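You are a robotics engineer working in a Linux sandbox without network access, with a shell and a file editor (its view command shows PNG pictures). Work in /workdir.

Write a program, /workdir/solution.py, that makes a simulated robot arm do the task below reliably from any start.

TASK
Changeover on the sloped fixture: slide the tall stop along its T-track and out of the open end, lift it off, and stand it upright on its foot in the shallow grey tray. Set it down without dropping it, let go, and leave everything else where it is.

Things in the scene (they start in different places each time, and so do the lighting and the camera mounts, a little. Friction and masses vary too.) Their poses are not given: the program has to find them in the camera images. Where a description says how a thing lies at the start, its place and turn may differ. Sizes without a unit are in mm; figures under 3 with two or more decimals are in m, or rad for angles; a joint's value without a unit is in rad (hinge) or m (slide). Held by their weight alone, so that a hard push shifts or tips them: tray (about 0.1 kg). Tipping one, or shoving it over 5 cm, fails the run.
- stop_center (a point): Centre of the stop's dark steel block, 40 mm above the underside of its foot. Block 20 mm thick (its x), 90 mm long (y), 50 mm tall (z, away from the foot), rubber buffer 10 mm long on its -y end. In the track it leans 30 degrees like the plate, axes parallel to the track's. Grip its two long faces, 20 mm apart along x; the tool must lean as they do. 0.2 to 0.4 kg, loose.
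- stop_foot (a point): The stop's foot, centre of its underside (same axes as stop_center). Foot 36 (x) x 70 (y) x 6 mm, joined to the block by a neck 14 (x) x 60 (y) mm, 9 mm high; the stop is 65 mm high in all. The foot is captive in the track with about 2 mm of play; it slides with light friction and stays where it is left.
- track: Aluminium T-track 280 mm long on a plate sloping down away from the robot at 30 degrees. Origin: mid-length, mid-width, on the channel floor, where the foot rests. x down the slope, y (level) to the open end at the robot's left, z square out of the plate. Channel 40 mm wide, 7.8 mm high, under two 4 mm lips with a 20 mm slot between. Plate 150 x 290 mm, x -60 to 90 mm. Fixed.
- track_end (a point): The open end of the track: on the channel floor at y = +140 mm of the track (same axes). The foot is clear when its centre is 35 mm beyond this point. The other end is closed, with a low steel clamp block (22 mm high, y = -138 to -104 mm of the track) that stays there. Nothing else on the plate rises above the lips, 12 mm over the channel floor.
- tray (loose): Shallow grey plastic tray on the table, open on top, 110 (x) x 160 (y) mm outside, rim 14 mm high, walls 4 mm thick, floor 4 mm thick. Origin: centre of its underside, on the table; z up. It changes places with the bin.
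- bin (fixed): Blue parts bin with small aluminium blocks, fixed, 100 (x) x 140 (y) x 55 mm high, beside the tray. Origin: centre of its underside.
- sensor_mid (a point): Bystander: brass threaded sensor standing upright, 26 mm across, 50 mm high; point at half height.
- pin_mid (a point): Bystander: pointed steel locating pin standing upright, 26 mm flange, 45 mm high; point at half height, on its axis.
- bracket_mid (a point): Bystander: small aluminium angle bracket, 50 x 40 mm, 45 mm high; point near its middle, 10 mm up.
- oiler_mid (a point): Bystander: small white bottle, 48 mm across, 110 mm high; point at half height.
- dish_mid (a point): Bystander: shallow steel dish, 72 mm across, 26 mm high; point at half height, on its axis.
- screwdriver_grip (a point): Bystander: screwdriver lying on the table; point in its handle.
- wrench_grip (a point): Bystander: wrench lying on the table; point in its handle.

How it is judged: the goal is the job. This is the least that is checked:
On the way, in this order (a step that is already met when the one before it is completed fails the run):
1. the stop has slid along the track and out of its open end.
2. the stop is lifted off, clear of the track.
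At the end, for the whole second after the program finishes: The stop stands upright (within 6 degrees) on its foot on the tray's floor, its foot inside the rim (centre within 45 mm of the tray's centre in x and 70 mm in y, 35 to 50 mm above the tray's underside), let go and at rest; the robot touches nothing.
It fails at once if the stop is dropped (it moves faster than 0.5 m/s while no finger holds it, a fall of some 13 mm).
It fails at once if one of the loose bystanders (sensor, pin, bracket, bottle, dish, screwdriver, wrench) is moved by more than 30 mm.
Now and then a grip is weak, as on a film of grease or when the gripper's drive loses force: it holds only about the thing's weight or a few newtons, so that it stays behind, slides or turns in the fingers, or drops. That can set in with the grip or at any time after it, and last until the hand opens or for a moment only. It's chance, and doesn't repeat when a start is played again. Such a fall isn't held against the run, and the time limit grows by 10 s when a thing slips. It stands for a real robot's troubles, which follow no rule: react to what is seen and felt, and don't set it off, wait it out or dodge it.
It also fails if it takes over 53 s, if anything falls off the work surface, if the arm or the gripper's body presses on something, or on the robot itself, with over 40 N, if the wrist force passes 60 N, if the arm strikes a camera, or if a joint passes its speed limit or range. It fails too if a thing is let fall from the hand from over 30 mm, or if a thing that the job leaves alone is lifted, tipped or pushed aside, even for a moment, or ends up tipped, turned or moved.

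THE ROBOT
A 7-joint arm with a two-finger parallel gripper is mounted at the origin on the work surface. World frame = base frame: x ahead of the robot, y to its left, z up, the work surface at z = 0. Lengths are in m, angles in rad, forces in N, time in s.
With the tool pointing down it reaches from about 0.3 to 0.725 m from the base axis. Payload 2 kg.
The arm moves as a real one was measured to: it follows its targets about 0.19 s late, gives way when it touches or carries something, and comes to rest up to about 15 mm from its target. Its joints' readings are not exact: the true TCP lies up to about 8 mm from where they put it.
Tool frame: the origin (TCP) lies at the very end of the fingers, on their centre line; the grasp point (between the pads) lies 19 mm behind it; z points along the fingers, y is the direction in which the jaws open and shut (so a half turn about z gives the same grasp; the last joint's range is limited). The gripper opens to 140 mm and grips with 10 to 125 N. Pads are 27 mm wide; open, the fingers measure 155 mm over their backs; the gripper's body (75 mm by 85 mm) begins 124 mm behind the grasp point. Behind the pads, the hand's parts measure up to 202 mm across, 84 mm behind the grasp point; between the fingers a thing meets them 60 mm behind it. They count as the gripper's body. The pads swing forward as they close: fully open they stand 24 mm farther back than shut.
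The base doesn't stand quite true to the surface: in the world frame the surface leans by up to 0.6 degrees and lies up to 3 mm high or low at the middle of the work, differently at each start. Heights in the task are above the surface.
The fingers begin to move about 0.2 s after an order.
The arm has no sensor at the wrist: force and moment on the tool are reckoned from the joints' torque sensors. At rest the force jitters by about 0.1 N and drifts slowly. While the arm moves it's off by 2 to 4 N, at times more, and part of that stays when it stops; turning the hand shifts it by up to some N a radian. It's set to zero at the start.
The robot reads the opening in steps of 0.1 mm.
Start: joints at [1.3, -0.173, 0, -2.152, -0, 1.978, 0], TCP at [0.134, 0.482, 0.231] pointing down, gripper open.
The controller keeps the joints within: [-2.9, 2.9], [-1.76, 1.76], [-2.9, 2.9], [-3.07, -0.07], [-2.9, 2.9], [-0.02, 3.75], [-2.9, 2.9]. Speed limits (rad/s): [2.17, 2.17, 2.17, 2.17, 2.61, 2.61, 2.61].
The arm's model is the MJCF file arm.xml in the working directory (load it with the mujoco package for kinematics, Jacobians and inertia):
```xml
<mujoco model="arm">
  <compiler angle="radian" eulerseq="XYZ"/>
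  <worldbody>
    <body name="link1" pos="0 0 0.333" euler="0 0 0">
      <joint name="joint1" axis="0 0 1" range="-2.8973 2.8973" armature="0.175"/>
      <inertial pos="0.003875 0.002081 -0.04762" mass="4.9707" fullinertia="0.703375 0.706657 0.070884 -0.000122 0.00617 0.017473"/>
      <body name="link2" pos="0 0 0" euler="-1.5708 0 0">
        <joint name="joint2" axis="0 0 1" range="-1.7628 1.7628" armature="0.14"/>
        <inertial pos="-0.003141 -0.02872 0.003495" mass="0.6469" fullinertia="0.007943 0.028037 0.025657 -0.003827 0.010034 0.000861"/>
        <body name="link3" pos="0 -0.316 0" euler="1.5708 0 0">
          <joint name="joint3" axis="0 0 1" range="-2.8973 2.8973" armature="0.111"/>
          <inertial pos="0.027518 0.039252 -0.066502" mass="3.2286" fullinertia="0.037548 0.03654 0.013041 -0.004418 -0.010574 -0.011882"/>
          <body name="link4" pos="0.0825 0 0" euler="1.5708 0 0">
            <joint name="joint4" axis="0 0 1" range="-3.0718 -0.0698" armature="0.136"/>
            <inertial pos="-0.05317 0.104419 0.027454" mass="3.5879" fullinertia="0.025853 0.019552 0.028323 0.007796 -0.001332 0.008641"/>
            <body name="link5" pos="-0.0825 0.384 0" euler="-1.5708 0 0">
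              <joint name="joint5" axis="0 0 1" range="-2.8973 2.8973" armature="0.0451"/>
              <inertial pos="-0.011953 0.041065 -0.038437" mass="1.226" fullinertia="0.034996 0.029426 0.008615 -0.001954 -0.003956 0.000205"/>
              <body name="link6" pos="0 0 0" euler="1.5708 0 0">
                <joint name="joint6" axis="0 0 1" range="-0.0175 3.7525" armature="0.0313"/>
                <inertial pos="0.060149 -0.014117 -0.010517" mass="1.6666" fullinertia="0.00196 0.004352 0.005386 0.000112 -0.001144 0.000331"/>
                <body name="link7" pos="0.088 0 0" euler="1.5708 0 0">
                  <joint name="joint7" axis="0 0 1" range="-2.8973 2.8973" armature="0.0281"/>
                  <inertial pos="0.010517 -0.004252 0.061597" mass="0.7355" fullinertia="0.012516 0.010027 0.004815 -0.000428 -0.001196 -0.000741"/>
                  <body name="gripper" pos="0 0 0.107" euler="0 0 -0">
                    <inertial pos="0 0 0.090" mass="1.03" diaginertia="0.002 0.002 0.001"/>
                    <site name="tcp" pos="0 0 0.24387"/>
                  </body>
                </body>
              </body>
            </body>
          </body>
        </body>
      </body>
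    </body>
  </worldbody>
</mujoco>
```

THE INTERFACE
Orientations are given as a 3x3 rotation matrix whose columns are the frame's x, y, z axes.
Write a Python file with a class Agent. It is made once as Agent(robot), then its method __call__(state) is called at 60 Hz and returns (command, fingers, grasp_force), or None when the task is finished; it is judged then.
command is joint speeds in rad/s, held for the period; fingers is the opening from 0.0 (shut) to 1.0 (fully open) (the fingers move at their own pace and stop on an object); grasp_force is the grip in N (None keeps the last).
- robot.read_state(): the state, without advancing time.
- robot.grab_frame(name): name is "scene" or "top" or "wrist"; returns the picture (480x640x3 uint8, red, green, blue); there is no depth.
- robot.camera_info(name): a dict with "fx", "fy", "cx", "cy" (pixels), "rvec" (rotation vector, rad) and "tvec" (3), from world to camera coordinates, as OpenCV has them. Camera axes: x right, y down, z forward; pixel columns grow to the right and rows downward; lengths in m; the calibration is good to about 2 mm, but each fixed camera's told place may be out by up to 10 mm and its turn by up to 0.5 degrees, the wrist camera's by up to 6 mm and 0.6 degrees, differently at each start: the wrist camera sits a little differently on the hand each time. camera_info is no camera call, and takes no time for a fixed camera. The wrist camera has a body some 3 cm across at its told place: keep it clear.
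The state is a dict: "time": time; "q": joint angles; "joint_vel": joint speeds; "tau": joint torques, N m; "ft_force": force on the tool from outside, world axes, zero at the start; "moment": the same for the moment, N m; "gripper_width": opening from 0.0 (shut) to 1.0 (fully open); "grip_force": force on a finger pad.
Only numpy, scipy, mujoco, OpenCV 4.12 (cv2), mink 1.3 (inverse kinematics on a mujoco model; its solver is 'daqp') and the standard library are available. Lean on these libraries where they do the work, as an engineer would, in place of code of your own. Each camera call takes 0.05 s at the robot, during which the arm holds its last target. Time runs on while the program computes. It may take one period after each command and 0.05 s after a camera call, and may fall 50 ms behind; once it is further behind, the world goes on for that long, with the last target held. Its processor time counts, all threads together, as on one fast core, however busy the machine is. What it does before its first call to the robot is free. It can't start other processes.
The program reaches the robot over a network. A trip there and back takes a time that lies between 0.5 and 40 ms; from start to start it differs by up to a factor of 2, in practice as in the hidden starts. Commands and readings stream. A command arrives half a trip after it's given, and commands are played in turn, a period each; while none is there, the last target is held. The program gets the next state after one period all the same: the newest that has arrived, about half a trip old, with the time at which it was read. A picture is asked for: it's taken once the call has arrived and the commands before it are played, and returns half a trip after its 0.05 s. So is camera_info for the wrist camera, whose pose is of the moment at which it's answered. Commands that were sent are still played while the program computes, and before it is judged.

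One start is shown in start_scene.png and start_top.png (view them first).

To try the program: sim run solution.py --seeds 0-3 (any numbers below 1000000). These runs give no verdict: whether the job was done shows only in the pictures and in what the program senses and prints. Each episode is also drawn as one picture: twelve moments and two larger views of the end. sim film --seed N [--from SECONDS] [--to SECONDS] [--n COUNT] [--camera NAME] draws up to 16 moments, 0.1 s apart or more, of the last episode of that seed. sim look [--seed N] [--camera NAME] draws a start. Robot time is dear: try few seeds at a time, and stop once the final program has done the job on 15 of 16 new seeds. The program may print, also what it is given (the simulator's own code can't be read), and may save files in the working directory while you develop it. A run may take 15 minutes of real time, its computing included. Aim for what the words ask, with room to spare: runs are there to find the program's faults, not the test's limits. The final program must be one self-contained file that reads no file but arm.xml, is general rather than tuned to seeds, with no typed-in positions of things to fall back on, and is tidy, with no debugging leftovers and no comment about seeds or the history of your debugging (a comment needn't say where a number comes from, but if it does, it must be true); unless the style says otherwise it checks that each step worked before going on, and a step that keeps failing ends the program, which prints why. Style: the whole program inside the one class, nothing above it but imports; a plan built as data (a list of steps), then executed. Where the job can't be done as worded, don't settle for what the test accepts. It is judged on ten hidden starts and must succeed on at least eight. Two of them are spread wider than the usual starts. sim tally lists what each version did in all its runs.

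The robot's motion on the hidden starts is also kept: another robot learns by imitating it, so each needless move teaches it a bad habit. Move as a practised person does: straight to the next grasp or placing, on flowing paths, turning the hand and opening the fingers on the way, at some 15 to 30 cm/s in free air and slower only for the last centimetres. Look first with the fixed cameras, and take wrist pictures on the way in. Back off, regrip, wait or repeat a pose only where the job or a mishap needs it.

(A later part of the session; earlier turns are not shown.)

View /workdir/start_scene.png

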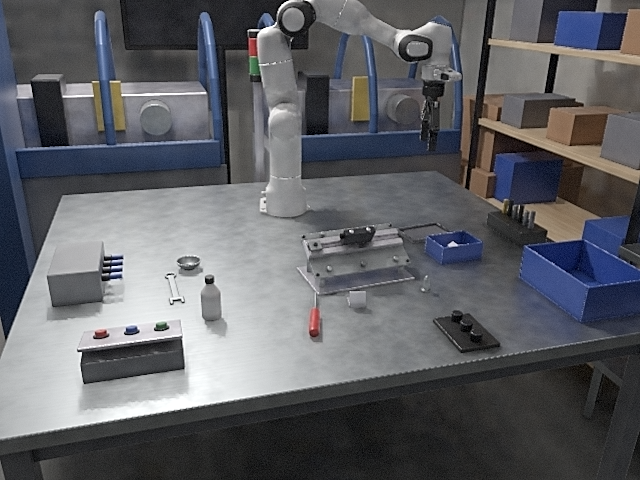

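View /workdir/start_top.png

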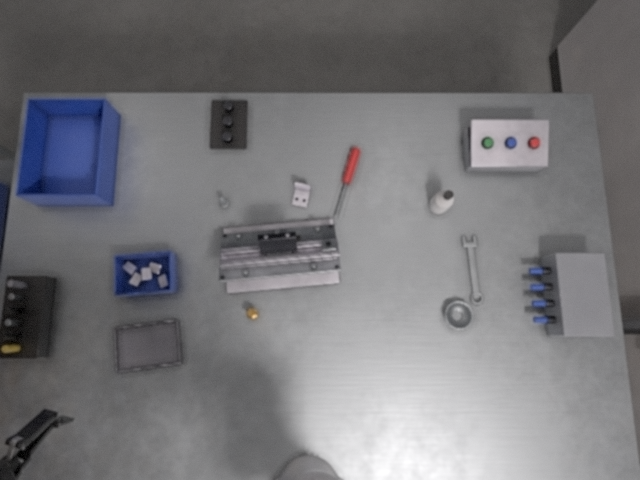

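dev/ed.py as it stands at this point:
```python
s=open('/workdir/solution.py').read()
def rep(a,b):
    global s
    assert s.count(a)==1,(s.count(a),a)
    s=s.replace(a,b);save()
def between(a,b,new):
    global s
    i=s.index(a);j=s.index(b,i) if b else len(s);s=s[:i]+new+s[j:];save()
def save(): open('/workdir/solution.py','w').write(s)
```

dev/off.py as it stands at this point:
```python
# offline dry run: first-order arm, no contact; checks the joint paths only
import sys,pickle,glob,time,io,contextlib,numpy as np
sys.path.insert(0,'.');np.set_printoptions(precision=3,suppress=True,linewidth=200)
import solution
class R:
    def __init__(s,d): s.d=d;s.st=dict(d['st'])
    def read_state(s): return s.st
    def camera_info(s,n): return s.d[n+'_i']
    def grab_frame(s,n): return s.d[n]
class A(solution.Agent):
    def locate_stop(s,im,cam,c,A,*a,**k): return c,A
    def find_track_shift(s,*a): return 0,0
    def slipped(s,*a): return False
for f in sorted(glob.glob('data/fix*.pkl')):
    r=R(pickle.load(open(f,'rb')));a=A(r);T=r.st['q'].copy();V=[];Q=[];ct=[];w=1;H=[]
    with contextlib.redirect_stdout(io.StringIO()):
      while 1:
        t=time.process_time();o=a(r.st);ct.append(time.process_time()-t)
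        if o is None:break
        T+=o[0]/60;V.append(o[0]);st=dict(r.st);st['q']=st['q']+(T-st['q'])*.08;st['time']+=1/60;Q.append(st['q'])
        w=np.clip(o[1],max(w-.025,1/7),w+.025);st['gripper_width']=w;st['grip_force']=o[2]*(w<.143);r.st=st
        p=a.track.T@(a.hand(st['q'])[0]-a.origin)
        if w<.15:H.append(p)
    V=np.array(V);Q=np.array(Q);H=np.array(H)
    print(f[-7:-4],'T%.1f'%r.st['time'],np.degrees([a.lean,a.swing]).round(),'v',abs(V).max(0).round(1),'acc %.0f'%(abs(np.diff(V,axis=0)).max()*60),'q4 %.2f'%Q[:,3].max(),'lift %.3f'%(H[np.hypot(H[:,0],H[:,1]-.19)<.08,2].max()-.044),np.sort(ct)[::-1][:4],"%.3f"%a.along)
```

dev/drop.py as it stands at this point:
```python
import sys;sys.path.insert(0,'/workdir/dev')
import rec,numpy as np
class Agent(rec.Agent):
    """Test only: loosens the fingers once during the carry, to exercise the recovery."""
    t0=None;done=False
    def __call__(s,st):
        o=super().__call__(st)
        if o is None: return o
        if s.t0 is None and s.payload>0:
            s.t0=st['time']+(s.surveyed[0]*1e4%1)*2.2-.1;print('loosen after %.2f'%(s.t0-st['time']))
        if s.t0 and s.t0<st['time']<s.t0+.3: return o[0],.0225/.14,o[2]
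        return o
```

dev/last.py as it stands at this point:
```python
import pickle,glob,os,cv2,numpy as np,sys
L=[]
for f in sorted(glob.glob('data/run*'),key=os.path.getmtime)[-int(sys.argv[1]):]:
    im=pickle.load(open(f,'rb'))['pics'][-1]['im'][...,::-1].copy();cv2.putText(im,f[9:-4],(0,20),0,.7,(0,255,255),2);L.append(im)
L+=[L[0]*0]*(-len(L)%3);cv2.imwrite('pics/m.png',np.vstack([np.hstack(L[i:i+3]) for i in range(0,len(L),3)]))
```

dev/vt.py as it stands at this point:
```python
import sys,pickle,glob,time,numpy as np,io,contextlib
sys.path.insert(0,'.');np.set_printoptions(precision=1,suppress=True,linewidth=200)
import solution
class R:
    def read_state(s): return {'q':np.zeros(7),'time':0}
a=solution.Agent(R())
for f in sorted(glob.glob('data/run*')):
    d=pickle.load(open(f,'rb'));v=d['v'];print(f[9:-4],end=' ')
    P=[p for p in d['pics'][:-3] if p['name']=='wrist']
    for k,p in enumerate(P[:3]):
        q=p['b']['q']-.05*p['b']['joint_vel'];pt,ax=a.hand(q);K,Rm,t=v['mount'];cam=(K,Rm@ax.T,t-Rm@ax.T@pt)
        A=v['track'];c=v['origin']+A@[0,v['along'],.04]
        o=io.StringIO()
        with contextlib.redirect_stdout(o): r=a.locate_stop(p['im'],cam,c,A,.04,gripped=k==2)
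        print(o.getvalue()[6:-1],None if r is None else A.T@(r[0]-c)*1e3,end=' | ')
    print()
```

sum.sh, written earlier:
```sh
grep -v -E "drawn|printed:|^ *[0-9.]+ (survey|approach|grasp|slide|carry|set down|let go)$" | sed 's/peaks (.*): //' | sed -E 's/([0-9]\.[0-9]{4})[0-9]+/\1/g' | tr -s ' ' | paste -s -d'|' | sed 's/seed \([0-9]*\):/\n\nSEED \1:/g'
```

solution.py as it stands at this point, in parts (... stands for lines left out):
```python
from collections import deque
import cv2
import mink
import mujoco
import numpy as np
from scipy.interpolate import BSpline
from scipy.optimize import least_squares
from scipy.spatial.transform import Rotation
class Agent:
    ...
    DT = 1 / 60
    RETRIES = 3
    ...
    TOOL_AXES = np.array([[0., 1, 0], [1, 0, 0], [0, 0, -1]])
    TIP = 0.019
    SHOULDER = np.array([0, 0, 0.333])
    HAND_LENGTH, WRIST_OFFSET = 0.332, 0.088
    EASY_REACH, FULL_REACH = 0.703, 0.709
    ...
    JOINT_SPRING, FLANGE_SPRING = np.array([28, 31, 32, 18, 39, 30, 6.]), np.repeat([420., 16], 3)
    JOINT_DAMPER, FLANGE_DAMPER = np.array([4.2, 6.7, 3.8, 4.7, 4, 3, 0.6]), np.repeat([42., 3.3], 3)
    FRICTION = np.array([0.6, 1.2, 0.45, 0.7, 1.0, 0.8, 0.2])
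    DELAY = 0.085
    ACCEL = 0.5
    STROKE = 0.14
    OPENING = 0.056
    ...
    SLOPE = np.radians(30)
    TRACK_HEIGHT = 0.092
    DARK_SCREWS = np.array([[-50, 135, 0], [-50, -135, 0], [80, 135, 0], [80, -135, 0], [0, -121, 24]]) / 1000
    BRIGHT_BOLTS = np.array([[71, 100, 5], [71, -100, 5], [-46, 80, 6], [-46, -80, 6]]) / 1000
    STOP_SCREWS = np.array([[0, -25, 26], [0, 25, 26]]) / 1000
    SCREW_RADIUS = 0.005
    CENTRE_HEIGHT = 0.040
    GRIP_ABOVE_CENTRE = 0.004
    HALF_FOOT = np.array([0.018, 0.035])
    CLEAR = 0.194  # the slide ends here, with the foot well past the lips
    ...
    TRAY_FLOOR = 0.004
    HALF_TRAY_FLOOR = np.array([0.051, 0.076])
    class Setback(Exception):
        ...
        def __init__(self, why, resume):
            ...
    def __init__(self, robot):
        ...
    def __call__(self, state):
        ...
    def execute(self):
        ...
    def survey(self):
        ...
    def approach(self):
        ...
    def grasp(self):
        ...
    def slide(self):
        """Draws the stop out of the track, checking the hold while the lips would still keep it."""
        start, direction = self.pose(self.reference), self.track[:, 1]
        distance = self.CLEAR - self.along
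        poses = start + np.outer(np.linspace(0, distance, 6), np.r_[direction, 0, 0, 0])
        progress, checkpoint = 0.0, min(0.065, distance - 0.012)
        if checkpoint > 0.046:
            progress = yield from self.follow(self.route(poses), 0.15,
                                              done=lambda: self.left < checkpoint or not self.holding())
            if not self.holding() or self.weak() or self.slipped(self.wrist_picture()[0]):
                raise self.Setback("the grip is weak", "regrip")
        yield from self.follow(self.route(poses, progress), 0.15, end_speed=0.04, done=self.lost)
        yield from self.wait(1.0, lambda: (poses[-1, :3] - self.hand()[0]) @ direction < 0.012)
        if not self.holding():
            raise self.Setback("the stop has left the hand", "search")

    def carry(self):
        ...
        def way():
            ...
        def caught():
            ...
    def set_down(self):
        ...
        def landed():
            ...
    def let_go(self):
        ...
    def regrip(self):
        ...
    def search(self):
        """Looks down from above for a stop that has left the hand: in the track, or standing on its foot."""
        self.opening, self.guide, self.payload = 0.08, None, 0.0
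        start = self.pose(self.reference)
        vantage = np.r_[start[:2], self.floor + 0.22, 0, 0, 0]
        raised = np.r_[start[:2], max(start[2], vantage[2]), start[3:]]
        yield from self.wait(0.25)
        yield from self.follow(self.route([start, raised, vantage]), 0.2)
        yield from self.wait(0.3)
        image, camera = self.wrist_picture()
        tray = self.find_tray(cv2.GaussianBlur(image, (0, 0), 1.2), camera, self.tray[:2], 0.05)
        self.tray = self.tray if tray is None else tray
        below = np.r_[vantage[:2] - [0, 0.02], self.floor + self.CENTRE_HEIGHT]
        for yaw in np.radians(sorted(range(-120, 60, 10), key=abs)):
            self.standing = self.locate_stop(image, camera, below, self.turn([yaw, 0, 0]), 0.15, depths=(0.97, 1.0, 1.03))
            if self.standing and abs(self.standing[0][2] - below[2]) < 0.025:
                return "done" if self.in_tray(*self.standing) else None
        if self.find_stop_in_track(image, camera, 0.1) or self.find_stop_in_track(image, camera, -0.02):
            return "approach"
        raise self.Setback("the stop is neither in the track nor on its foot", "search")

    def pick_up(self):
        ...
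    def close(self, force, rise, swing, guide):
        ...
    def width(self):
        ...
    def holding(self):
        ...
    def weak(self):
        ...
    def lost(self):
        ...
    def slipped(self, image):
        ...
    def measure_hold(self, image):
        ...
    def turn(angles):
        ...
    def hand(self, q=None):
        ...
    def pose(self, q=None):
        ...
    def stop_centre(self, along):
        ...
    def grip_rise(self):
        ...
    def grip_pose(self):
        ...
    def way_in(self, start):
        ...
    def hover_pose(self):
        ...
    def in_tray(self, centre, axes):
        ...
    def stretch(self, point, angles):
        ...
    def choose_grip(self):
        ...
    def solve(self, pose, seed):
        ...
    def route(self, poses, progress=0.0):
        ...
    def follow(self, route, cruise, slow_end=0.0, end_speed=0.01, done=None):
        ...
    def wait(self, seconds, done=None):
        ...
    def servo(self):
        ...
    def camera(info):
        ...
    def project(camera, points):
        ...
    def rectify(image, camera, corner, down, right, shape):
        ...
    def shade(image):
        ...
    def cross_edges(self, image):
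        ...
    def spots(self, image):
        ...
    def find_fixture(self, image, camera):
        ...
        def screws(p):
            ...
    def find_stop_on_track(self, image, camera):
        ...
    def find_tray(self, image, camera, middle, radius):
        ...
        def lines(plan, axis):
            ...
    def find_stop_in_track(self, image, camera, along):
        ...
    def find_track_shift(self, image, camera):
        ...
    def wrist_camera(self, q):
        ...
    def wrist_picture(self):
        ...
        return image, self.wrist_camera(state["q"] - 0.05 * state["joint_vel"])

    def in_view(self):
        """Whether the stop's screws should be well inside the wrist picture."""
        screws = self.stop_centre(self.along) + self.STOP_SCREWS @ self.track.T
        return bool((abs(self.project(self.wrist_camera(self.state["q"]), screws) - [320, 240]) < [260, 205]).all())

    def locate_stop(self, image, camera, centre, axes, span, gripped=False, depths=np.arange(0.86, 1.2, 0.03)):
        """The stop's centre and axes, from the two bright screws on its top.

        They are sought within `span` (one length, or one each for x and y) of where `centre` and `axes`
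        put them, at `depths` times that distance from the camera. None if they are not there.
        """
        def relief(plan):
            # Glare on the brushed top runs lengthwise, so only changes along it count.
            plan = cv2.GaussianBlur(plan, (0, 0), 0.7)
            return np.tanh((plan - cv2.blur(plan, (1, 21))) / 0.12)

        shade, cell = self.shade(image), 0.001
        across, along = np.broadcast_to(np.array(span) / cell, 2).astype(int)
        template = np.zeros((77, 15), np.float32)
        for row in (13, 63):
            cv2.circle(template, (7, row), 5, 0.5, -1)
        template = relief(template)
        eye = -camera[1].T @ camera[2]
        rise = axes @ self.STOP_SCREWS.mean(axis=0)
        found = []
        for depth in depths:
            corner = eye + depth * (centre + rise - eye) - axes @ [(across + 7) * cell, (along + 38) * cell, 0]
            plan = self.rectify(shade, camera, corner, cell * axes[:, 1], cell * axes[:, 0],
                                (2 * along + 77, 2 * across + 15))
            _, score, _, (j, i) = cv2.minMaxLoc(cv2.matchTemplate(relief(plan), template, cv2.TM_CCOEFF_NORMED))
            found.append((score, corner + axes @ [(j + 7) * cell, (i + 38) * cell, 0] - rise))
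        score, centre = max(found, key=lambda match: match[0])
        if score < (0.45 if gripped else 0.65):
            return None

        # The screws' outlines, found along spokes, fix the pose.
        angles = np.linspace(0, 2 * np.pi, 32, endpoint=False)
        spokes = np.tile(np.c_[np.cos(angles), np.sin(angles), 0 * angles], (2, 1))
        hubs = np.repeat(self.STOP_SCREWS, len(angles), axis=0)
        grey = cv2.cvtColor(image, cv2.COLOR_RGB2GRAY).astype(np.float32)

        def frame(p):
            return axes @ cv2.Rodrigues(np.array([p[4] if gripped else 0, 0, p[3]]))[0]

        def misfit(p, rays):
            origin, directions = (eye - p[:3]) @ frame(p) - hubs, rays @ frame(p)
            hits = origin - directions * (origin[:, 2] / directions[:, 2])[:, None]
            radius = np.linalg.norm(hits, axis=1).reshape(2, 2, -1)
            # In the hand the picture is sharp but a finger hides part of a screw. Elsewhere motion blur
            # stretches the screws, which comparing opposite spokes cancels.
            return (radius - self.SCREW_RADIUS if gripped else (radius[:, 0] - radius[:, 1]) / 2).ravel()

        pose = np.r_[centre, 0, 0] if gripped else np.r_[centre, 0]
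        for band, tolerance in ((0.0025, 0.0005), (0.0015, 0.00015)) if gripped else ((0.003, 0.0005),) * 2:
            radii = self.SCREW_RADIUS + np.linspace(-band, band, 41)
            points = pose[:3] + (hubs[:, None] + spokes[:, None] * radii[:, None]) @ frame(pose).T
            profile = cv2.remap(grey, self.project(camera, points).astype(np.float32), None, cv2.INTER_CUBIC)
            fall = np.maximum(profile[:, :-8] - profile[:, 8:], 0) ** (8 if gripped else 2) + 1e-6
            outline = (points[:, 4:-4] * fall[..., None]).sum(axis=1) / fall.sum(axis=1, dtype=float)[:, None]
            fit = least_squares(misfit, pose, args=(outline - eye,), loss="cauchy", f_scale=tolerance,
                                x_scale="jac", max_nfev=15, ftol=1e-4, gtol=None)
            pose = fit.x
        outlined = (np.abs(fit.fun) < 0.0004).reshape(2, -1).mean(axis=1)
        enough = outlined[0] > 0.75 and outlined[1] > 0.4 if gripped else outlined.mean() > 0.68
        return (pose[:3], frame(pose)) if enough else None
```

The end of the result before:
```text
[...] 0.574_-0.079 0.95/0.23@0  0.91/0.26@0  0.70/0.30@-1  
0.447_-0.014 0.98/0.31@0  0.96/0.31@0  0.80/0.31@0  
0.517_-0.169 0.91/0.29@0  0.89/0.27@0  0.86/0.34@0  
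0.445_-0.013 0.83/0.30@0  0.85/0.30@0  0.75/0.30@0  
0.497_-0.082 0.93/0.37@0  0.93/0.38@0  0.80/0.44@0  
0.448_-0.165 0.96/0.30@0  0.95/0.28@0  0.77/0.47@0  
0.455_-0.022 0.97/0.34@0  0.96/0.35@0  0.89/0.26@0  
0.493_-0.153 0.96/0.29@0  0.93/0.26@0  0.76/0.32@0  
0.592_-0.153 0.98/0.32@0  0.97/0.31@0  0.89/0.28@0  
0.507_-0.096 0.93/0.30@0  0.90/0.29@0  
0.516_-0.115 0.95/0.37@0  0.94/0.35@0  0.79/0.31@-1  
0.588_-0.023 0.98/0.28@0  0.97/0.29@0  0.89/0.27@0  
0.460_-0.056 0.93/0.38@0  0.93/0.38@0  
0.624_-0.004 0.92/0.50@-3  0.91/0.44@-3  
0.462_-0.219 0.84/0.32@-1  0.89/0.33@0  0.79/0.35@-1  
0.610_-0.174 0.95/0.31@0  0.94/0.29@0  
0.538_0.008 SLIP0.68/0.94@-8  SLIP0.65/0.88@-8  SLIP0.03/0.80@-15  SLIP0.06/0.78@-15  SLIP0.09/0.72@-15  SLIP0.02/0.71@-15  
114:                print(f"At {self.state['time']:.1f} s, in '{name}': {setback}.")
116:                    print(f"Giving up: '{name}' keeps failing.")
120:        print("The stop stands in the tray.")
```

```bash
cd /workdir; python - <<'E'
import sys;sys.path.insert(0,'dev')
from ed import *
rep("0.15, end_speed=0.04, done=self.lost)\n        yield from self.wait(1.0","0.15, end_speed=0.04, done=lambda: not self.holding())\n        yield from self.wait(1.0")
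E
python dev/off.py | tail -3; sim run dev/rec.py --seeds 35 | bash dev/sum.sh;  sim run dev/drop.py --seeds 44-49 | bash dev/sum.sh; python dev/last.py 7
```

View /workdir/pics/m.png

```text
021 T11.5 [23. 35.] v [1.  1.9 1.  1.3 0.7 1.1 0.8] acc 110 q4 -0.81 lift 0.076 [0.305 0.02  0.02  0.018] 0.045
022 T11.7 [24. 11.] v [1.2 1.9 1.1 1.1 0.7 1.2 0.9] acc 110 q4 -0.84 lift 0.073 [0.279 0.024 0.022 0.021] 0.045
023 T11.6 [30.  0.] v [0.6 1.9 0.4 1.5 0.3 1.2 0.7] acc 110 q4 -1.02 lift 0.068 [0.302 0.034 0.026 0.023] 0.029


SEED 35: ran (12.31 s, 0.15 s of it while the program computed)| {'wrist_N': 4.58, 'joint_speed': 0.39}| see [ 2. -4. -1.]| see [-0. 2. -0.]| grip [0. 0.] touch 4| see [-0. -3. -1.]| The stop stands in the tray.| log 0.517_-0.169|1 run


SEED 44: ran (19.42 s, 1.19 s of it while the program computed)| {'wrist_N': 8.36, 'joint_speed': 0.38}| see [ 4. -8. 9.]| see [ 0. 3. -9.]| loosen after 0.53| At 6.8 s, in 'carry': the stop has left the hand.| see None| see None| At 8.1 s, in 'search': the stop is neither in the track nor on its foot.| see [ 33. -67. 4.]| see None| At 13.1 s, in 'pick up': the fingers did not close on the stop.| see None| see None| At 16.2 s, in 'search': the stop is neither in the track nor on its foot.| see None| see None| At 16.9 s, in 'search': the stop is neither in the track nor on its foot.| see None| see None| At 17.6 s, in 'search': the stop is neither in the track nor on its foot.| Giving up: 'search' keeps failing.| log 0.460_-0.056|

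SEED 45: ran (11.27 s, 0.16 s of it while the program computed)| {'wrist_N': 9.16, 'joint_speed': 0.45}| see [-3. 1. 1.]| see [ 0. 1. -1.]| loosen after 1.88| grip [0. 0.] touch 13| see [ -0. -4. -10.]| The stop stands in the tray.| log 0.516_-0.115|

SEED 46: ran (21.14 s, 0.13 s of it while the program computed)| {'wrist_N': 11.42, 'joint_speed': 0.34}| see [ 2. -13. 6.]| see [ 0. -0. -4.]| At 5.9 s, in 'slide': the grip is weak.| see [ -1. -60. 5.]| loosen after 1.74| At 12.1 s, in 'carry': the stop has left the hand.| see [ 59. -11. 1.]| see [-1. 2. -2.]| grip [0. 0.] touch -3| see [3. 3. 3.]| The stop stands in the tray.| log 0.462_-0.219|

SEED 47: ran (17.67 s, 0.98 s of it while the program computed)| {'wrist_N': 18.75, 'joint_speed': 0.44}| see [ -0. -23. -5.]| see [-0. -2. -2.]| loosen after 0.12| At 7.1 s, in 'carry': the stop has left the hand.| see None| see None| At 8.9 s, in 'search': the stop is neither in the track nor on its foot.| see [-67. 92. 10.]| see None| At 12.7 s, in 'pick up': the fingers did not close on the stop.| see None| see None| At 14.6 s, in 'search': the stop is neither in the track nor on its foot.| see None| see None| At 15.3 s, in 'search': the stop is neither in the track nor on its foot.| see None| see None| At 15.9 s, in 'search': the stop is neither in the track nor on its foot.| Giving up: 'search' keeps failing.| log 0.538_0.008|

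SEED 48: ran (13.33 s, 0.47 s of it while the program computed)| {'wrist_N': 11.13, 'joint_speed': 0.42}| scipy

SEED 49: ran (35.69 s, 1.23 s of it while the program computed)| {'wrist_N': 5.27, 'joint_speed': 0.54}| see [ 3. -10. 9.]| see [ 1. -2. -2.]| loosen after 0.52| At 8.2 s, in 'carry': the stop has left the hand.| see [119. 3. 9.]| see None| At 12.8 s, in 'pick up': the fingers did not close on the stop.| see [-81. 101. -8.]| see None| At 19.3 s, in 'pick up': the fingers did not close on the stop.| see None| see None| At 22.2 s, in 'search': the stop is neither in the track nor on its foot.| see None| see None| At 22.9 s, in 'search': the stop is neither in the track nor on its foot.| see [143. -38. 6.]| see None| At 27.3 s, in 'pick up': the fingers did not close on the stop.| see [-111. 74. 4.]| see None| At 34.0 s, in 'pick up': the fingers did not close on the stop.| Giving up: 'pick up' keeps failing.| log 0.610_-0.174|6 run
```

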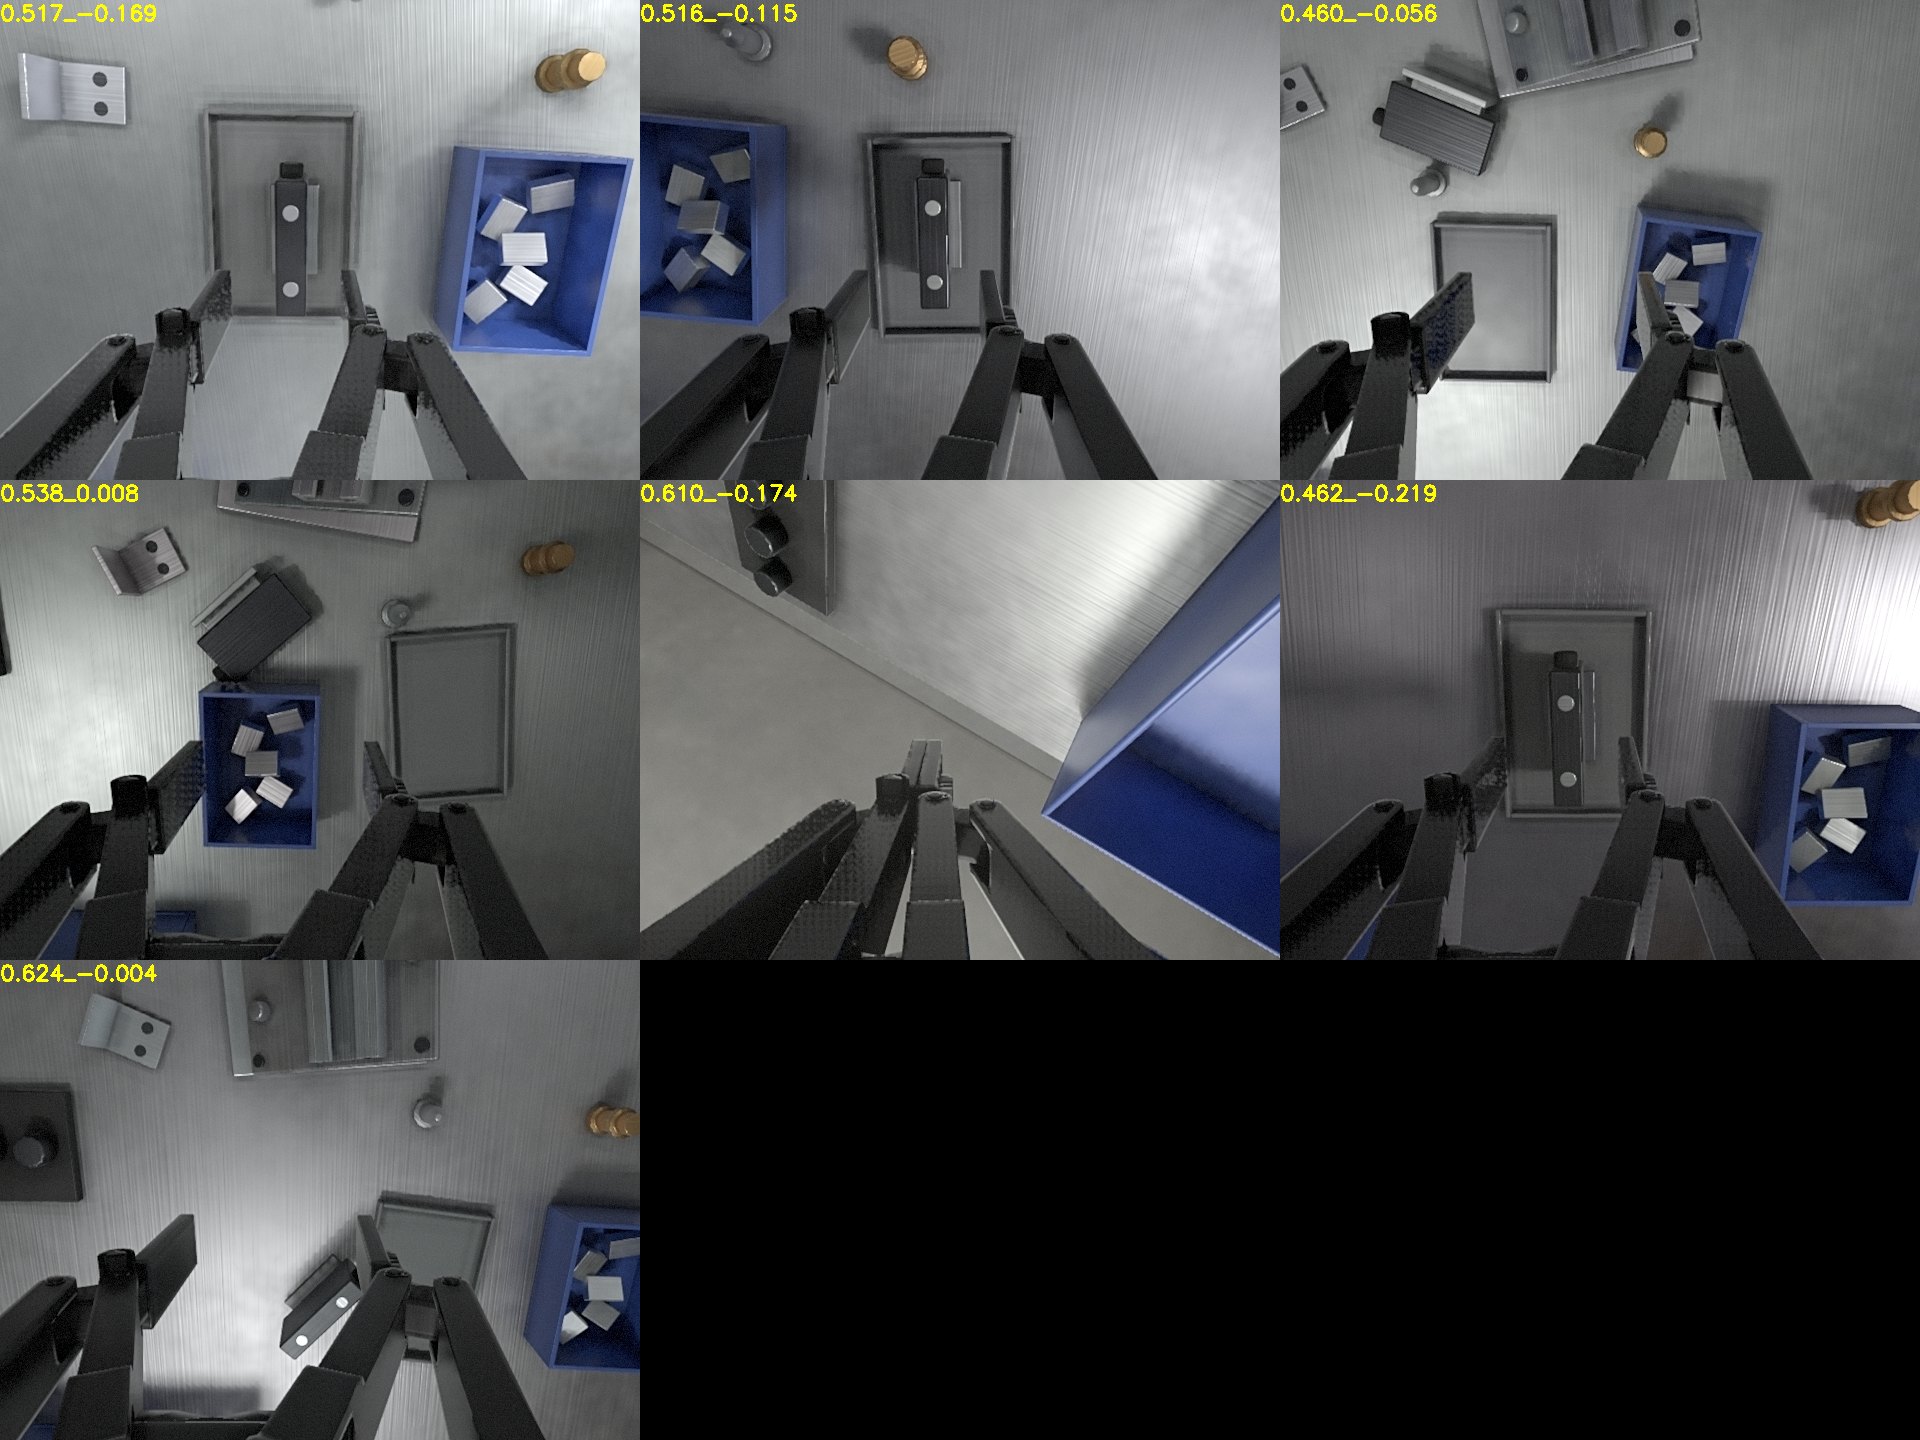

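```bash
cd /workdir; python - <<'E'
import sys;sys.path.insert(0,'dev')
from ed import *
between("    def locate_stop(",None,'''    def match_screws(self, shade, camera, centre, axes, span, depths):
        """Score and centre of the best match for the stop's two bright screws.

        They are sought within `span` (one length, or one each for x and y) of where `centre` and `axes`
        put them, at `depths` times that distance from the camera.
        """
        def relief(plan):
            # Glare on the brushed top runs lengthwise, so only changes along it count.
            plan = cv2.GaussianBlur(plan, (0, 0), 0.7)
            return np.tanh((plan - cv2.blur(plan, (1, 21))) / 0.12)

        cell = 0.001
        across, along = np.broadcast_to(np.array(span) / cell, 2).astype(int)
        template = np.zeros((77, 15), np.float32)
        for row in (13, 63):
            cv2.circle(template, (7, row), 5, 0.5, -1)
        template = relief(template)
        eye, rise = -camera[1].T @ camera[2], axes @ self.STOP_SCREWS.mean(axis=0)
        found = []
        for depth in depths:
            corner = eye + depth * (centre + rise - eye) - axes @ [(across + 7) * cell, (along + 38) * cell, 0]
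            plan = self.rectify(shade, camera, corner, cell * axes[:, 1], cell * axes[:, 0],
                                (2 * along + 77, 2 * across + 15))
            misfit, _, (j, i), _ = cv2.minMaxLoc(cv2.matchTemplate(relief(plan), template, cv2.TM_SQDIFF))
            found.append((1 - misfit / (template ** 2).sum(), corner + axes @ [(j + 7) * cell, (i + 38) * cell, 0] - rise))
        return max(found, key=lambda match: match[0])

    def locate_stop(self, image, camera, centre, axes, span, gripped=False):
        """The stop's centre and axes, near those given, from the outlines of its two screws; or None."""
        score, centre = self.match_screws(self.shade(image), camera, centre, axes, span, np.arange(0.86, 1.2, 0.03))
        self.dbg = score, None
        if score < (0.1 if gripped else 0.3):
            return None
        angles = np.linspace(0, 2 * np.pi, 32, endpoint=False)
        spokes = np.tile(np.c_[np.cos(angles), np.sin(angles), 0 * angles], (2, 1))
        hubs = np.repeat(self.STOP_SCREWS, len(angles), axis=0)
        grey = cv2.cvtColor(image, cv2.COLOR_RGB2GRAY).astype(np.float32)
        eye = -camera[1].T @ camera[2]

        def frame(p):
            return axes @ cv2.Rodrigues(np.array([p[4] if gripped else 0, 0, p[3]]))[0]

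        def misfit(p, rays):
            origin, directions = (eye - p[:3]) @ frame(p) - hubs, rays @ frame(p)
            hits = origin - directions * (origin[:, 2] / directions[:, 2])[:, None]
            radius = np.linalg.norm(hits, axis=1).reshape(2, 2, -1)
            # In the hand the picture is sharp but a finger hides part of a screw. Elsewhere motion blur
            # stretches the screws, which comparing opposite spokes cancels.
            return 1000 * (radius - self.SCREW_RADIUS if gripped else (radius[:, 0] - radius[:, 1]) / 2).ravel()

        pose = np.r_[centre, 0, 0] if gripped else np.r_[centre, 0]
        leeway = np.array([0.03, 0.03, 0.03, 0.3, 0.6])[:len(pose)]
        bounds = pose - leeway, pose + leeway
        for band, tolerance in ((0.0025, 0.5), (0.0015, 0.15)) if gripped else ((0.003, 0.5),) * 2:
            radii = self.SCREW_RADIUS + np.linspace(-band, band, 41)
            points = pose[:3] + (hubs[:, None] + spokes[:, None] * radii[:, None]) @ frame(pose).T
            profile = cv2.remap(grey, self.project(camera, points).astype(np.float32), None, cv2.INTER_CUBIC)
            fall = np.maximum(profile[:, :-8] - profile[:, 8:], 0.1).astype(float) ** (8 if gripped else 2)
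            outline = (points[:, 4:-4] * fall[..., None]).sum(axis=1) / fall.sum(axis=1)[:, None]
            fit = least_squares(misfit, pose, args=(outline - eye,), bounds=bounds, x_scale=leeway,
                                loss="cauchy", f_scale=tolerance, max_nfev=15, ftol=1e-4)
            pose = fit.x
        outlined = (np.abs(fit.fun) < 0.4).reshape(2, -1).mean(axis=1)
        self.dbg = score, outlined
        enough = outlined[0] > 0.75 and outlined[1] > 0.4 if gripped else outlined.mean() > 0.68
        return (pose[:3], frame(pose)) if enough else None

    def find_standing_stop(self, image, camera, middle):
        """Centre and axes of the stop if it stands on its foot near `middle`, at any yaw; else None."""
        shade, centre = self.shade(image), np.r_[middle, self.floor + self.CENTRE_HEIGHT]
        turns = [self.turn([yaw, 0, 0]) for yaw in np.radians(np.arange(-120, 60, 5))]
        matches = [self.match_screws(shade, camera, centre, axes, 0.17, [1.0]) for axes in turns]
        best = np.argmax([score for score, _ in matches])
        seen = self.locate_stop(image, camera, matches[best][1], turns[best], 0.01)
        return seen if seen and abs(seen[0][2] - centre[2]) < 0.025 else None
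''')
between("        below = np.r_","        if self.find_stop_in_track(image, camera, 0.1)",'''        self.standing = self.find_standing_stop(image, camera, vantage[:2])
        if self.standing:
            return "done" if self.in_tray(*self.standing) else None
''')
E
cat > dev/vt.py <<'E'
import sys,pickle,glob,time,os,numpy as np
sys.path.insert(0,'.');np.set_printoptions(precision=1,suppress=True,linewidth=200)
import solution
class R:
    def read_state(s): return {'q':np.zeros(7),'time':0}
a=solution.Agent(R());T=[]
fmt=lambda r:'%s%.2f/%s'%('' if r else 'NONE',a.dbg[0],'-' if a.dbg[1] is None else '%.2f'%a.dbg[1].mean())
for f in sorted(glob.glob('data/run*'),key=os.path.getmtime):
    d=pickle.load(open(f,'rb'));v=d['v'];print(f[9:-4],end=' ');a.mount=v['mount'];a.floor=v.get('floor',.004)
    P=[p for p in d['pics'] if p['name']=='wrist'];cam=lambda p:a.wrist_camera(p['b']['q']-.05*p['b']['joint_vel'])
    A=v['track'];p3=a.hand(P[2]['b']['q'])[0]
    for p in P[:2]:
        t=time.process_time();r=a.locate_stop(p['im'],cam(p),p3,A,.05);T.append(time.process_time()-t);print(fmt(r),end=' ')
    for p in P[2:5]:
        if .1<p['b']['gripper_width']<.2:
            Tn=a.turn([0,0,-v['swing']]);r=a.locate_stop(p['im'],a.mount,Tn@[0,0,-.005],Tn,(.01,.045),gripped=True);print('g'+fmt(r),end=' ')
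    print('|',end=' ')
    S=[p for p in P[3:] if p['b']['gripper_width']>.5 and a.hand(p['b']['q'])[0][2]>.18]
    for p in S[:3]:
        t=time.process_time();r=a.find_standing_stop(p['im'],cam(p),a.hand(p['b']['q'])[0][:2]);print('S'+fmt(r),end=' ')
    if not S:
        p=P[-1];r=a.locate_stop(p['im'],cam(p),np.r_[a.hand(p['b']['q'])[0][:2],.046],a.turn([v['tray_yaw'] if 'tray_yaw' in v else v['tray'][2],0,0]),.04);print('end'+fmt(r),end='')
    print()
print(np.mean(T),max(T))
E
python dev/vt.py
```

```text
0.444_-0.024 0.76/1.00 0.75/1.00 g0.40/0.94 g0.27/0.94 g0.12/1.00 | end0.77/1.00
0.615_-0.081 0.34/0.78 0.68/1.00 g0.63/0.92 g0.49/0.91 g0.42/0.89 | end0.68/1.00
0.636_-0.069 0.31/0.88 0.76/1.00 gNONE0.80/0.70 gNONE0.83/0.70 g0.71/0.72 | end0.79/1.00
0.608_-0.018 0.55/1.00 0.58/1.00 g0.65/0.97 g0.59/0.94 g0.28/1.00 | end0.58/1.00
0.517_-0.094 0.79/1.00 0.78/1.00 g0.57/1.00 g0.57/1.00 g0.60/1.00 | end0.78/0.97
0.437_0.079 0.84/1.00 0.78/1.00 g0.68/0.92 g0.69/0.92 g0.70/0.91 | end0.82/1.00
0.531_-0.185 0.45/0.88 0.66/1.00 gNONE-0.05/- gNONE0.02/- g0.16/1.00 | end0.82/1.00
0.609_0.007 NONE0.22/- 0.55/1.00 g0.33/0.77 g0.45/0.77 g0.44/0.80 | end0.64/1.00
0.519_-0.193 0.88/1.00 0.83/1.00 g0.83/1.00 g0.85/1.00 g0.86/1.00 | end0.88/1.00
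0.522_-0.030 0.82/1.00 0.80/1.00 g0.59/1.00 g0.66/0.97 g0.69/0.95 | end0.85/1.00
0.525_-0.023 0.73/1.00 0.71/1.00 g0.27/0.89 g0.20/0.89 g0.20/0.86 | end0.74/1.00
0.545_-0.082 0.38/0.97 0.56/1.00 g0.51/0.91 g0.61/0.86 g0.62/0.89 | end0.85/1.00
0.657_-0.011 NONE0.28/- NONE0.23/- | endNONE0.05/-
0.522_-0.194 0.85/1.00 0.78/1.00 g0.14/1.00 g0.27/0.98 g0.34/1.00 | end0.83/1.00
0.477_-0.089 0.72/1.00 0.72/1.00 g0.42/0.98 g0.65/1.00 g0.55/1.00 | end0.73/1.00
0.505_-0.026 0.36/0.81 0.70/0.97 g0.47/0.84 g0.49/0.86 g0.50/0.84 | end0.79/1.00
0.506_0.046 0.80/1.00 0.69/1.00 g0.66/1.00 g0.71/1.00 g0.72/1.00 | end0.87/1.00
0.544_-0.136 0.48/0.94 0.69/1.00 g0.13/0.84 g0.14/0.86 gNONE0.08/- | end0.77/1.00
0.485_-0.194 0.85/1.00 0.69/1.00 g0.70/0.91 g0.70/0.91 g0.72/0.91 | end0.71/1.00
0.615_-0.010 0.58/0.97 0.67/1.00 g0.55/1.00 | endNONE0.17/-
0.658_-0.011 0.56/0.97 0.79/1.00 g0.77/0.77 g0.79/0.78 g0.82/0.78 | end0.57/1.00
0.616_-0.010 0.77/1.00 0.75/1.00 g0.46/1.00 g0.57/1.00 g0.52/0.98 | end0.71/1.00
0.523_-0.195 0.86/1.00 0.79/1.00 g0.10/1.00 g0.29/0.98 g0.37/0.98 | end0.62/1.00
0.505_-0.027 0.35/0.78 0.65/0.97 g0.51/0.88 g0.52/0.88 g0.53/0.88 | end0.87/1.00
0.572_-0.002 0.73/1.00 0.59/1.00 g0.28/0.97 g0.32/1.00 g0.36/1.00 | end0.81/1.00
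0.561_-0.024 0.62/0.88 0.70/1.00 g0.27/0.81 g0.32/0.80 g0.40/0.80 | end0.78/1.00
0.521_-0.001 NONE0.36/0.47 0.45/1.00 g0.67/0.98 g0.64/0.98 g0.57/0.98 | end0.81/1.00
0.482_-0.150 0.47/0.94 0.65/1.00 g0.61/0.98 g0.58/0.98 g0.56/1.00 | end0.80/1.00
0.468_-0.109 0.51/0.94 0.66/0.97 g0.44/0.92 g0.45/0.97 g0.48/0.97 | end0.66/1.00
0.496_0.046 0.31/0.78 0.34/0.97 g0.18/0.89 g0.19/0.89 g0.10/0.89 | end0.55/1.00
0.441_-0.139 0.80/1.00 0.69/1.00 gNONE-0.05/- g0.19/1.00 | end0.77/1.00
0.574_-0.079 0.62/1.00 0.70/1.00 g0.30/0.88 g0.35/0.88 g0.36/0.86 | end0.45/1.00
0.447_-0.014 0.75/1.00 0.69/1.00 g0.66/0.91 g0.65/0.91 g0.66/0.91 | end0.80/1.00
0.445_-0.013 0.70/1.00 0.71/1.00 g0.36/0.86 g0.29/0.86 g0.27/0.88 | end0.57/1.00
0.497_-0.082 0.69/1.00 0.62/1.00 gNONE0.07/- g0.14/0.97 g0.21/0.98 | end0.85/1.00
0.448_-0.165 0.85/1.00 0.82/1.00 g0.73/1.00 g0.73/1.00 g0.73/1.00 | end0.88/1.00
0.455_-0.022 0.75/1.00 0.79/1.00 g0.74/1.00 g0.77/1.00 g0.78/1.00 | end0.79/1.00
0.493_-0.153 0.41/0.91 0.47/1.00 g0.25/0.88 g0.25/0.89 g0.19/0.88 | end0.72/1.00
0.592_-0.153 0.86/1.00 0.70/1.00 g0.63/0.77 g0.63/0.75 g0.64/0.81 | end0.73/1.00
0.507_-0.096 0.60/1.00 0.68/1.00 g0.25/0.88 g0.21/0.91 g0.18/0.89 | S0.33/0.72 SNONE0.32/0.59 
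0.588_-0.023 0.88/1.00 0.85/1.00 g0.62/0.81 g0.62/0.83 g0.64/0.88 | end0.90/1.00
0.517_-0.169 0.71/1.00 0.70/1.00 g0.30/1.00 g0.44/1.00 g0.62/1.00 | end0.82/1.00
0.516_-0.115 0.74/1.00 0.70/1.00 g0.23/1.00 g0.27/0.98 g0.34/0.95 | end0.73/1.00
0.460_-0.056 NONE0.30/- 0.63/1.00 gNONE0.03/- gNONE-0.01/- | SNONE0.38/0.56 SNONE0.37/0.62 SNONE0.30/- 
0.538_0.008 NONE0.29/- 0.57/1.00 gNONE-0.28/- gNONE-0.30/- | S0.34/0.72 SNONE0.29/- SNONE0.33/0.66 
0.610_-0.174 0.48/0.97 0.71/0.97 g0.76/1.00 g0.70/1.00 | SNONE0.32/0.62 S0.34/0.69 S0.35/0.72 
0.462_-0.219 0.80/1.00 0.79/1.00 g0.54/0.89 g0.53/0.88 | S0.72/1.00 
0.624_-0.004 0.76/1.00 0.80/1.00 g0.17/0.91 g0.23/0.86 | S0.75/1.00 S0.73/1.00 S0.72/1.00 
0.02930486943750001 0.04256025100000027
```

```bash
cd /workdir; python - <<'E'
import sys;sys.path.insert(0,'dev')
from ed import *
between("            misfit, _, (j, i), _","        return max(found, key",'''            plan = relief(plan)
            likeness = cv2.matchTemplate(plan, template, cv2.TM_CCOEFF_NORMED)
            contrast = cv2.matchTemplate(plan, template, cv2.TM_CCORR) / (template ** 2).sum()
            _, score, _, (j, i) = cv2.minMaxLoc(np.minimum(likeness, 1.5 * contrast))
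            found.append((score, corner + axes @ [(j + 7) * cell, (i + 38) * cell, 0] - rise))
''')
rep("(0.1 if gripped else 0.3)","(0.45 if gripped else 0.62)")
rep("        seen = self.locate_stop(image, camera, matches[best][1], turns[best], 0.01)\n","        score, near = matches[best]\n        seen = score > 0.72 and self.locate_stop(image, camera, near, turns[best], 0.01)\n        self.dbg = score, None\n")
E
python dev/vt.py
```

```text
0.444_-0.024 0.91/1.00 0.90/1.00 g0.71/0.94 g0.64/0.94 g0.73/1.00 | end0.91/1.00
0.615_-0.081 0.79/1.00 0.90/1.00 g0.88/0.92 g0.84/0.91 g0.79/0.89 | end0.86/1.00
0.636_-0.069 0.74/0.88 0.92/1.00 gNONE0.92/0.70 gNONE0.93/0.70 g0.88/0.72 | end0.92/1.00
0.608_-0.018 0.86/1.00 0.86/1.00 g0.87/0.97 g0.85/0.94 g0.66/1.00 | end0.79/1.00
0.517_-0.094 0.92/1.00 0.92/1.00 g0.84/1.00 g0.84/1.00 g0.84/1.00 | end0.90/0.97
0.437_0.079 0.94/1.00 0.92/1.00 g0.89/0.92 g0.89/0.92 g0.90/0.91 | end0.93/1.00
0.531_-0.185 0.79/0.88 0.87/1.00 g0.68/0.98 g0.70/1.00 g0.73/1.00 | end0.92/1.00
0.609_0.007 NONE0.55/- 0.84/1.00 g0.76/0.77 g0.79/0.77 g0.79/0.80 | end0.86/1.00
0.519_-0.193 0.94/1.00 0.92/1.00 g0.93/1.00 g0.94/1.00 g0.94/1.00 | end0.95/1.00
0.522_-0.030 0.94/1.00 0.91/1.00 g0.84/1.00 g0.87/0.97 g0.88/0.95 | end0.94/1.00
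0.525_-0.023 0.91/1.00 0.89/1.00 g0.74/0.89 g0.73/0.89 g0.73/0.86 | end0.88/1.00
0.545_-0.082 0.75/0.97 0.82/1.00 g0.79/0.91 g0.84/0.86 g0.84/0.89 | end0.94/1.00
0.657_-0.011 NONE0.53/- NONE0.56/- | endNONE0.50/-
0.522_-0.194 0.94/1.00 0.90/1.00 g0.72/1.00 g0.75/0.98 g0.77/1.00 | end0.92/1.00
0.477_-0.089 0.90/1.00 0.89/1.00 g0.80/0.98 g0.88/1.00 g0.84/1.00 | end0.89/1.00
0.505_-0.026 0.76/0.91 0.86/0.97 g0.79/0.84 g0.80/0.86 g0.81/0.84 | end0.91/1.00
0.506_0.046 0.91/1.00 0.87/1.00 g0.87/1.00 g0.89/1.00 g0.90/1.00 | end0.94/1.00
0.544_-0.136 0.79/0.94 0.90/1.00 g0.67/0.84 g0.68/0.86 g0.65/0.84 | end0.89/1.00
0.485_-0.194 0.93/1.00 0.87/1.00 g0.88/0.91 g0.89/0.91 g0.90/0.91 | end0.87/1.00
0.615_-0.010 0.79/0.97 0.87/1.00 g0.82/1.00 | endNONE0.61/-
0.658_-0.011 0.79/0.97 0.91/1.00 g0.89/0.77 g0.90/0.78 g0.91/0.78 | end0.81/1.00
0.616_-0.010 0.91/1.00 0.90/1.00 g0.78/1.00 g0.83/1.00 g0.81/0.98 | end0.87/1.00
0.523_-0.195 0.94/1.00 0.91/1.00 g0.70/1.00 g0.75/0.98 g0.78/0.98 | end0.82/1.00
0.505_-0.027 0.76/0.81 0.85/0.97 g0.81/0.88 g0.81/0.88 g0.81/0.88 | end0.95/1.00
0.572_-0.002 0.87/1.00 0.83/1.00 g0.76/0.97 g0.78/1.00 g0.79/1.00 | end0.92/1.00
0.561_-0.024 0.82/0.88 0.90/1.00 g0.73/0.81 g0.72/0.80 g0.75/0.80 | end0.92/1.00
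0.521_-0.001 0.71/0.88 0.80/1.00 g0.89/0.98 g0.87/0.98 g0.85/0.98 | end0.92/1.00
0.482_-0.150 0.78/0.94 0.85/1.00 g0.82/0.98 g0.81/0.98 g0.79/1.00 | end0.91/1.00
0.468_-0.109 0.80/0.94 0.87/0.97 g0.82/0.92 g0.82/0.97 g0.83/0.97 | end0.86/1.00
0.496_0.046 0.73/0.78 0.76/0.97 g0.75/0.89 g0.75/0.89 g0.74/0.89 | end0.79/1.00
0.441_-0.139 0.92/1.00 0.87/1.00 g0.67/1.00 g0.74/1.00 | end0.91/1.00
0.574_-0.079 0.87/1.00 0.89/1.00 g0.73/0.88 g0.74/0.88 g0.74/0.86 | end0.78/1.00
0.447_-0.014 0.92/1.00 0.90/1.00 g0.88/0.91 g0.88/0.91 g0.88/0.91 | end0.91/1.00
0.445_-0.013 0.90/1.00 0.90/1.00 g0.78/0.86 g0.76/0.86 g0.76/0.88 | end0.82/1.00
0.497_-0.082 0.84/1.00 0.83/1.00 g0.69/0.97 g0.71/0.97 g0.73/0.98 | end0.93/1.00
0.448_-0.165 0.92/1.00 0.92/1.00 g0.90/1.00 g0.90/1.00 g0.90/1.00 | end0.94/1.00
0.455_-0.022 0.90/1.00 0.92/1.00 g0.90/1.00 g0.92/1.00 g0.92/1.00 | end0.92/1.00
0.493_-0.153 0.78/0.91 0.82/1.00 g0.73/0.88 g0.73/0.89 g0.71/0.88 | end0.88/1.00
0.592_-0.153 0.94/1.00 0.87/1.00 g0.84/0.77 g0.84/0.75 g0.84/0.81 | end0.89/1.00
0.507_-0.096 0.84/1.00 0.87/1.00 g0.73/0.88 g0.71/0.91 g0.70/0.89 | SNONE0.64/- SNONE0.63/- 
0.588_-0.023 0.95/1.00 0.94/1.00 g0.83/0.83 g0.83/0.83 g0.84/0.88 | end0.95/1.00
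0.517_-0.169 0.89/1.00 0.90/1.00 g0.78/1.00 g0.83/1.00 g0.87/1.00 | end0.94/1.00
0.516_-0.115 0.90/1.00 0.88/1.00 g0.74/1.00 g0.75/0.98 g0.78/0.95 | end0.91/1.00
0.460_-0.056 0.74/0.78 0.85/1.00 g0.57/0.88 g0.55/0.75 | SNONE0.66/- SNONE0.66/- SNONE0.68/- 
0.538_0.008 0.73/0.84 0.81/1.00 gNONE0.45/0.41 gNONE0.46/0.45 | SNONE0.64/- SNONE0.69/- SNONE0.63/- 
0.610_-0.174 0.80/0.97 0.88/0.97 g0.90/1.00 g0.88/1.00 | SNONE0.66/- SNONE0.68/- SNONE0.66/- 
0.462_-0.219 0.92/1.00 0.91/1.00 g0.80/0.89 g0.80/0.88 | S0.90/- 
0.624_-0.004 0.91/1.00 0.92/1.00 g0.63/0.91 g0.65/0.86 | S0.88/- S0.87/- S0.86/- 
0.02535668975000001 0.03246027200000068
```

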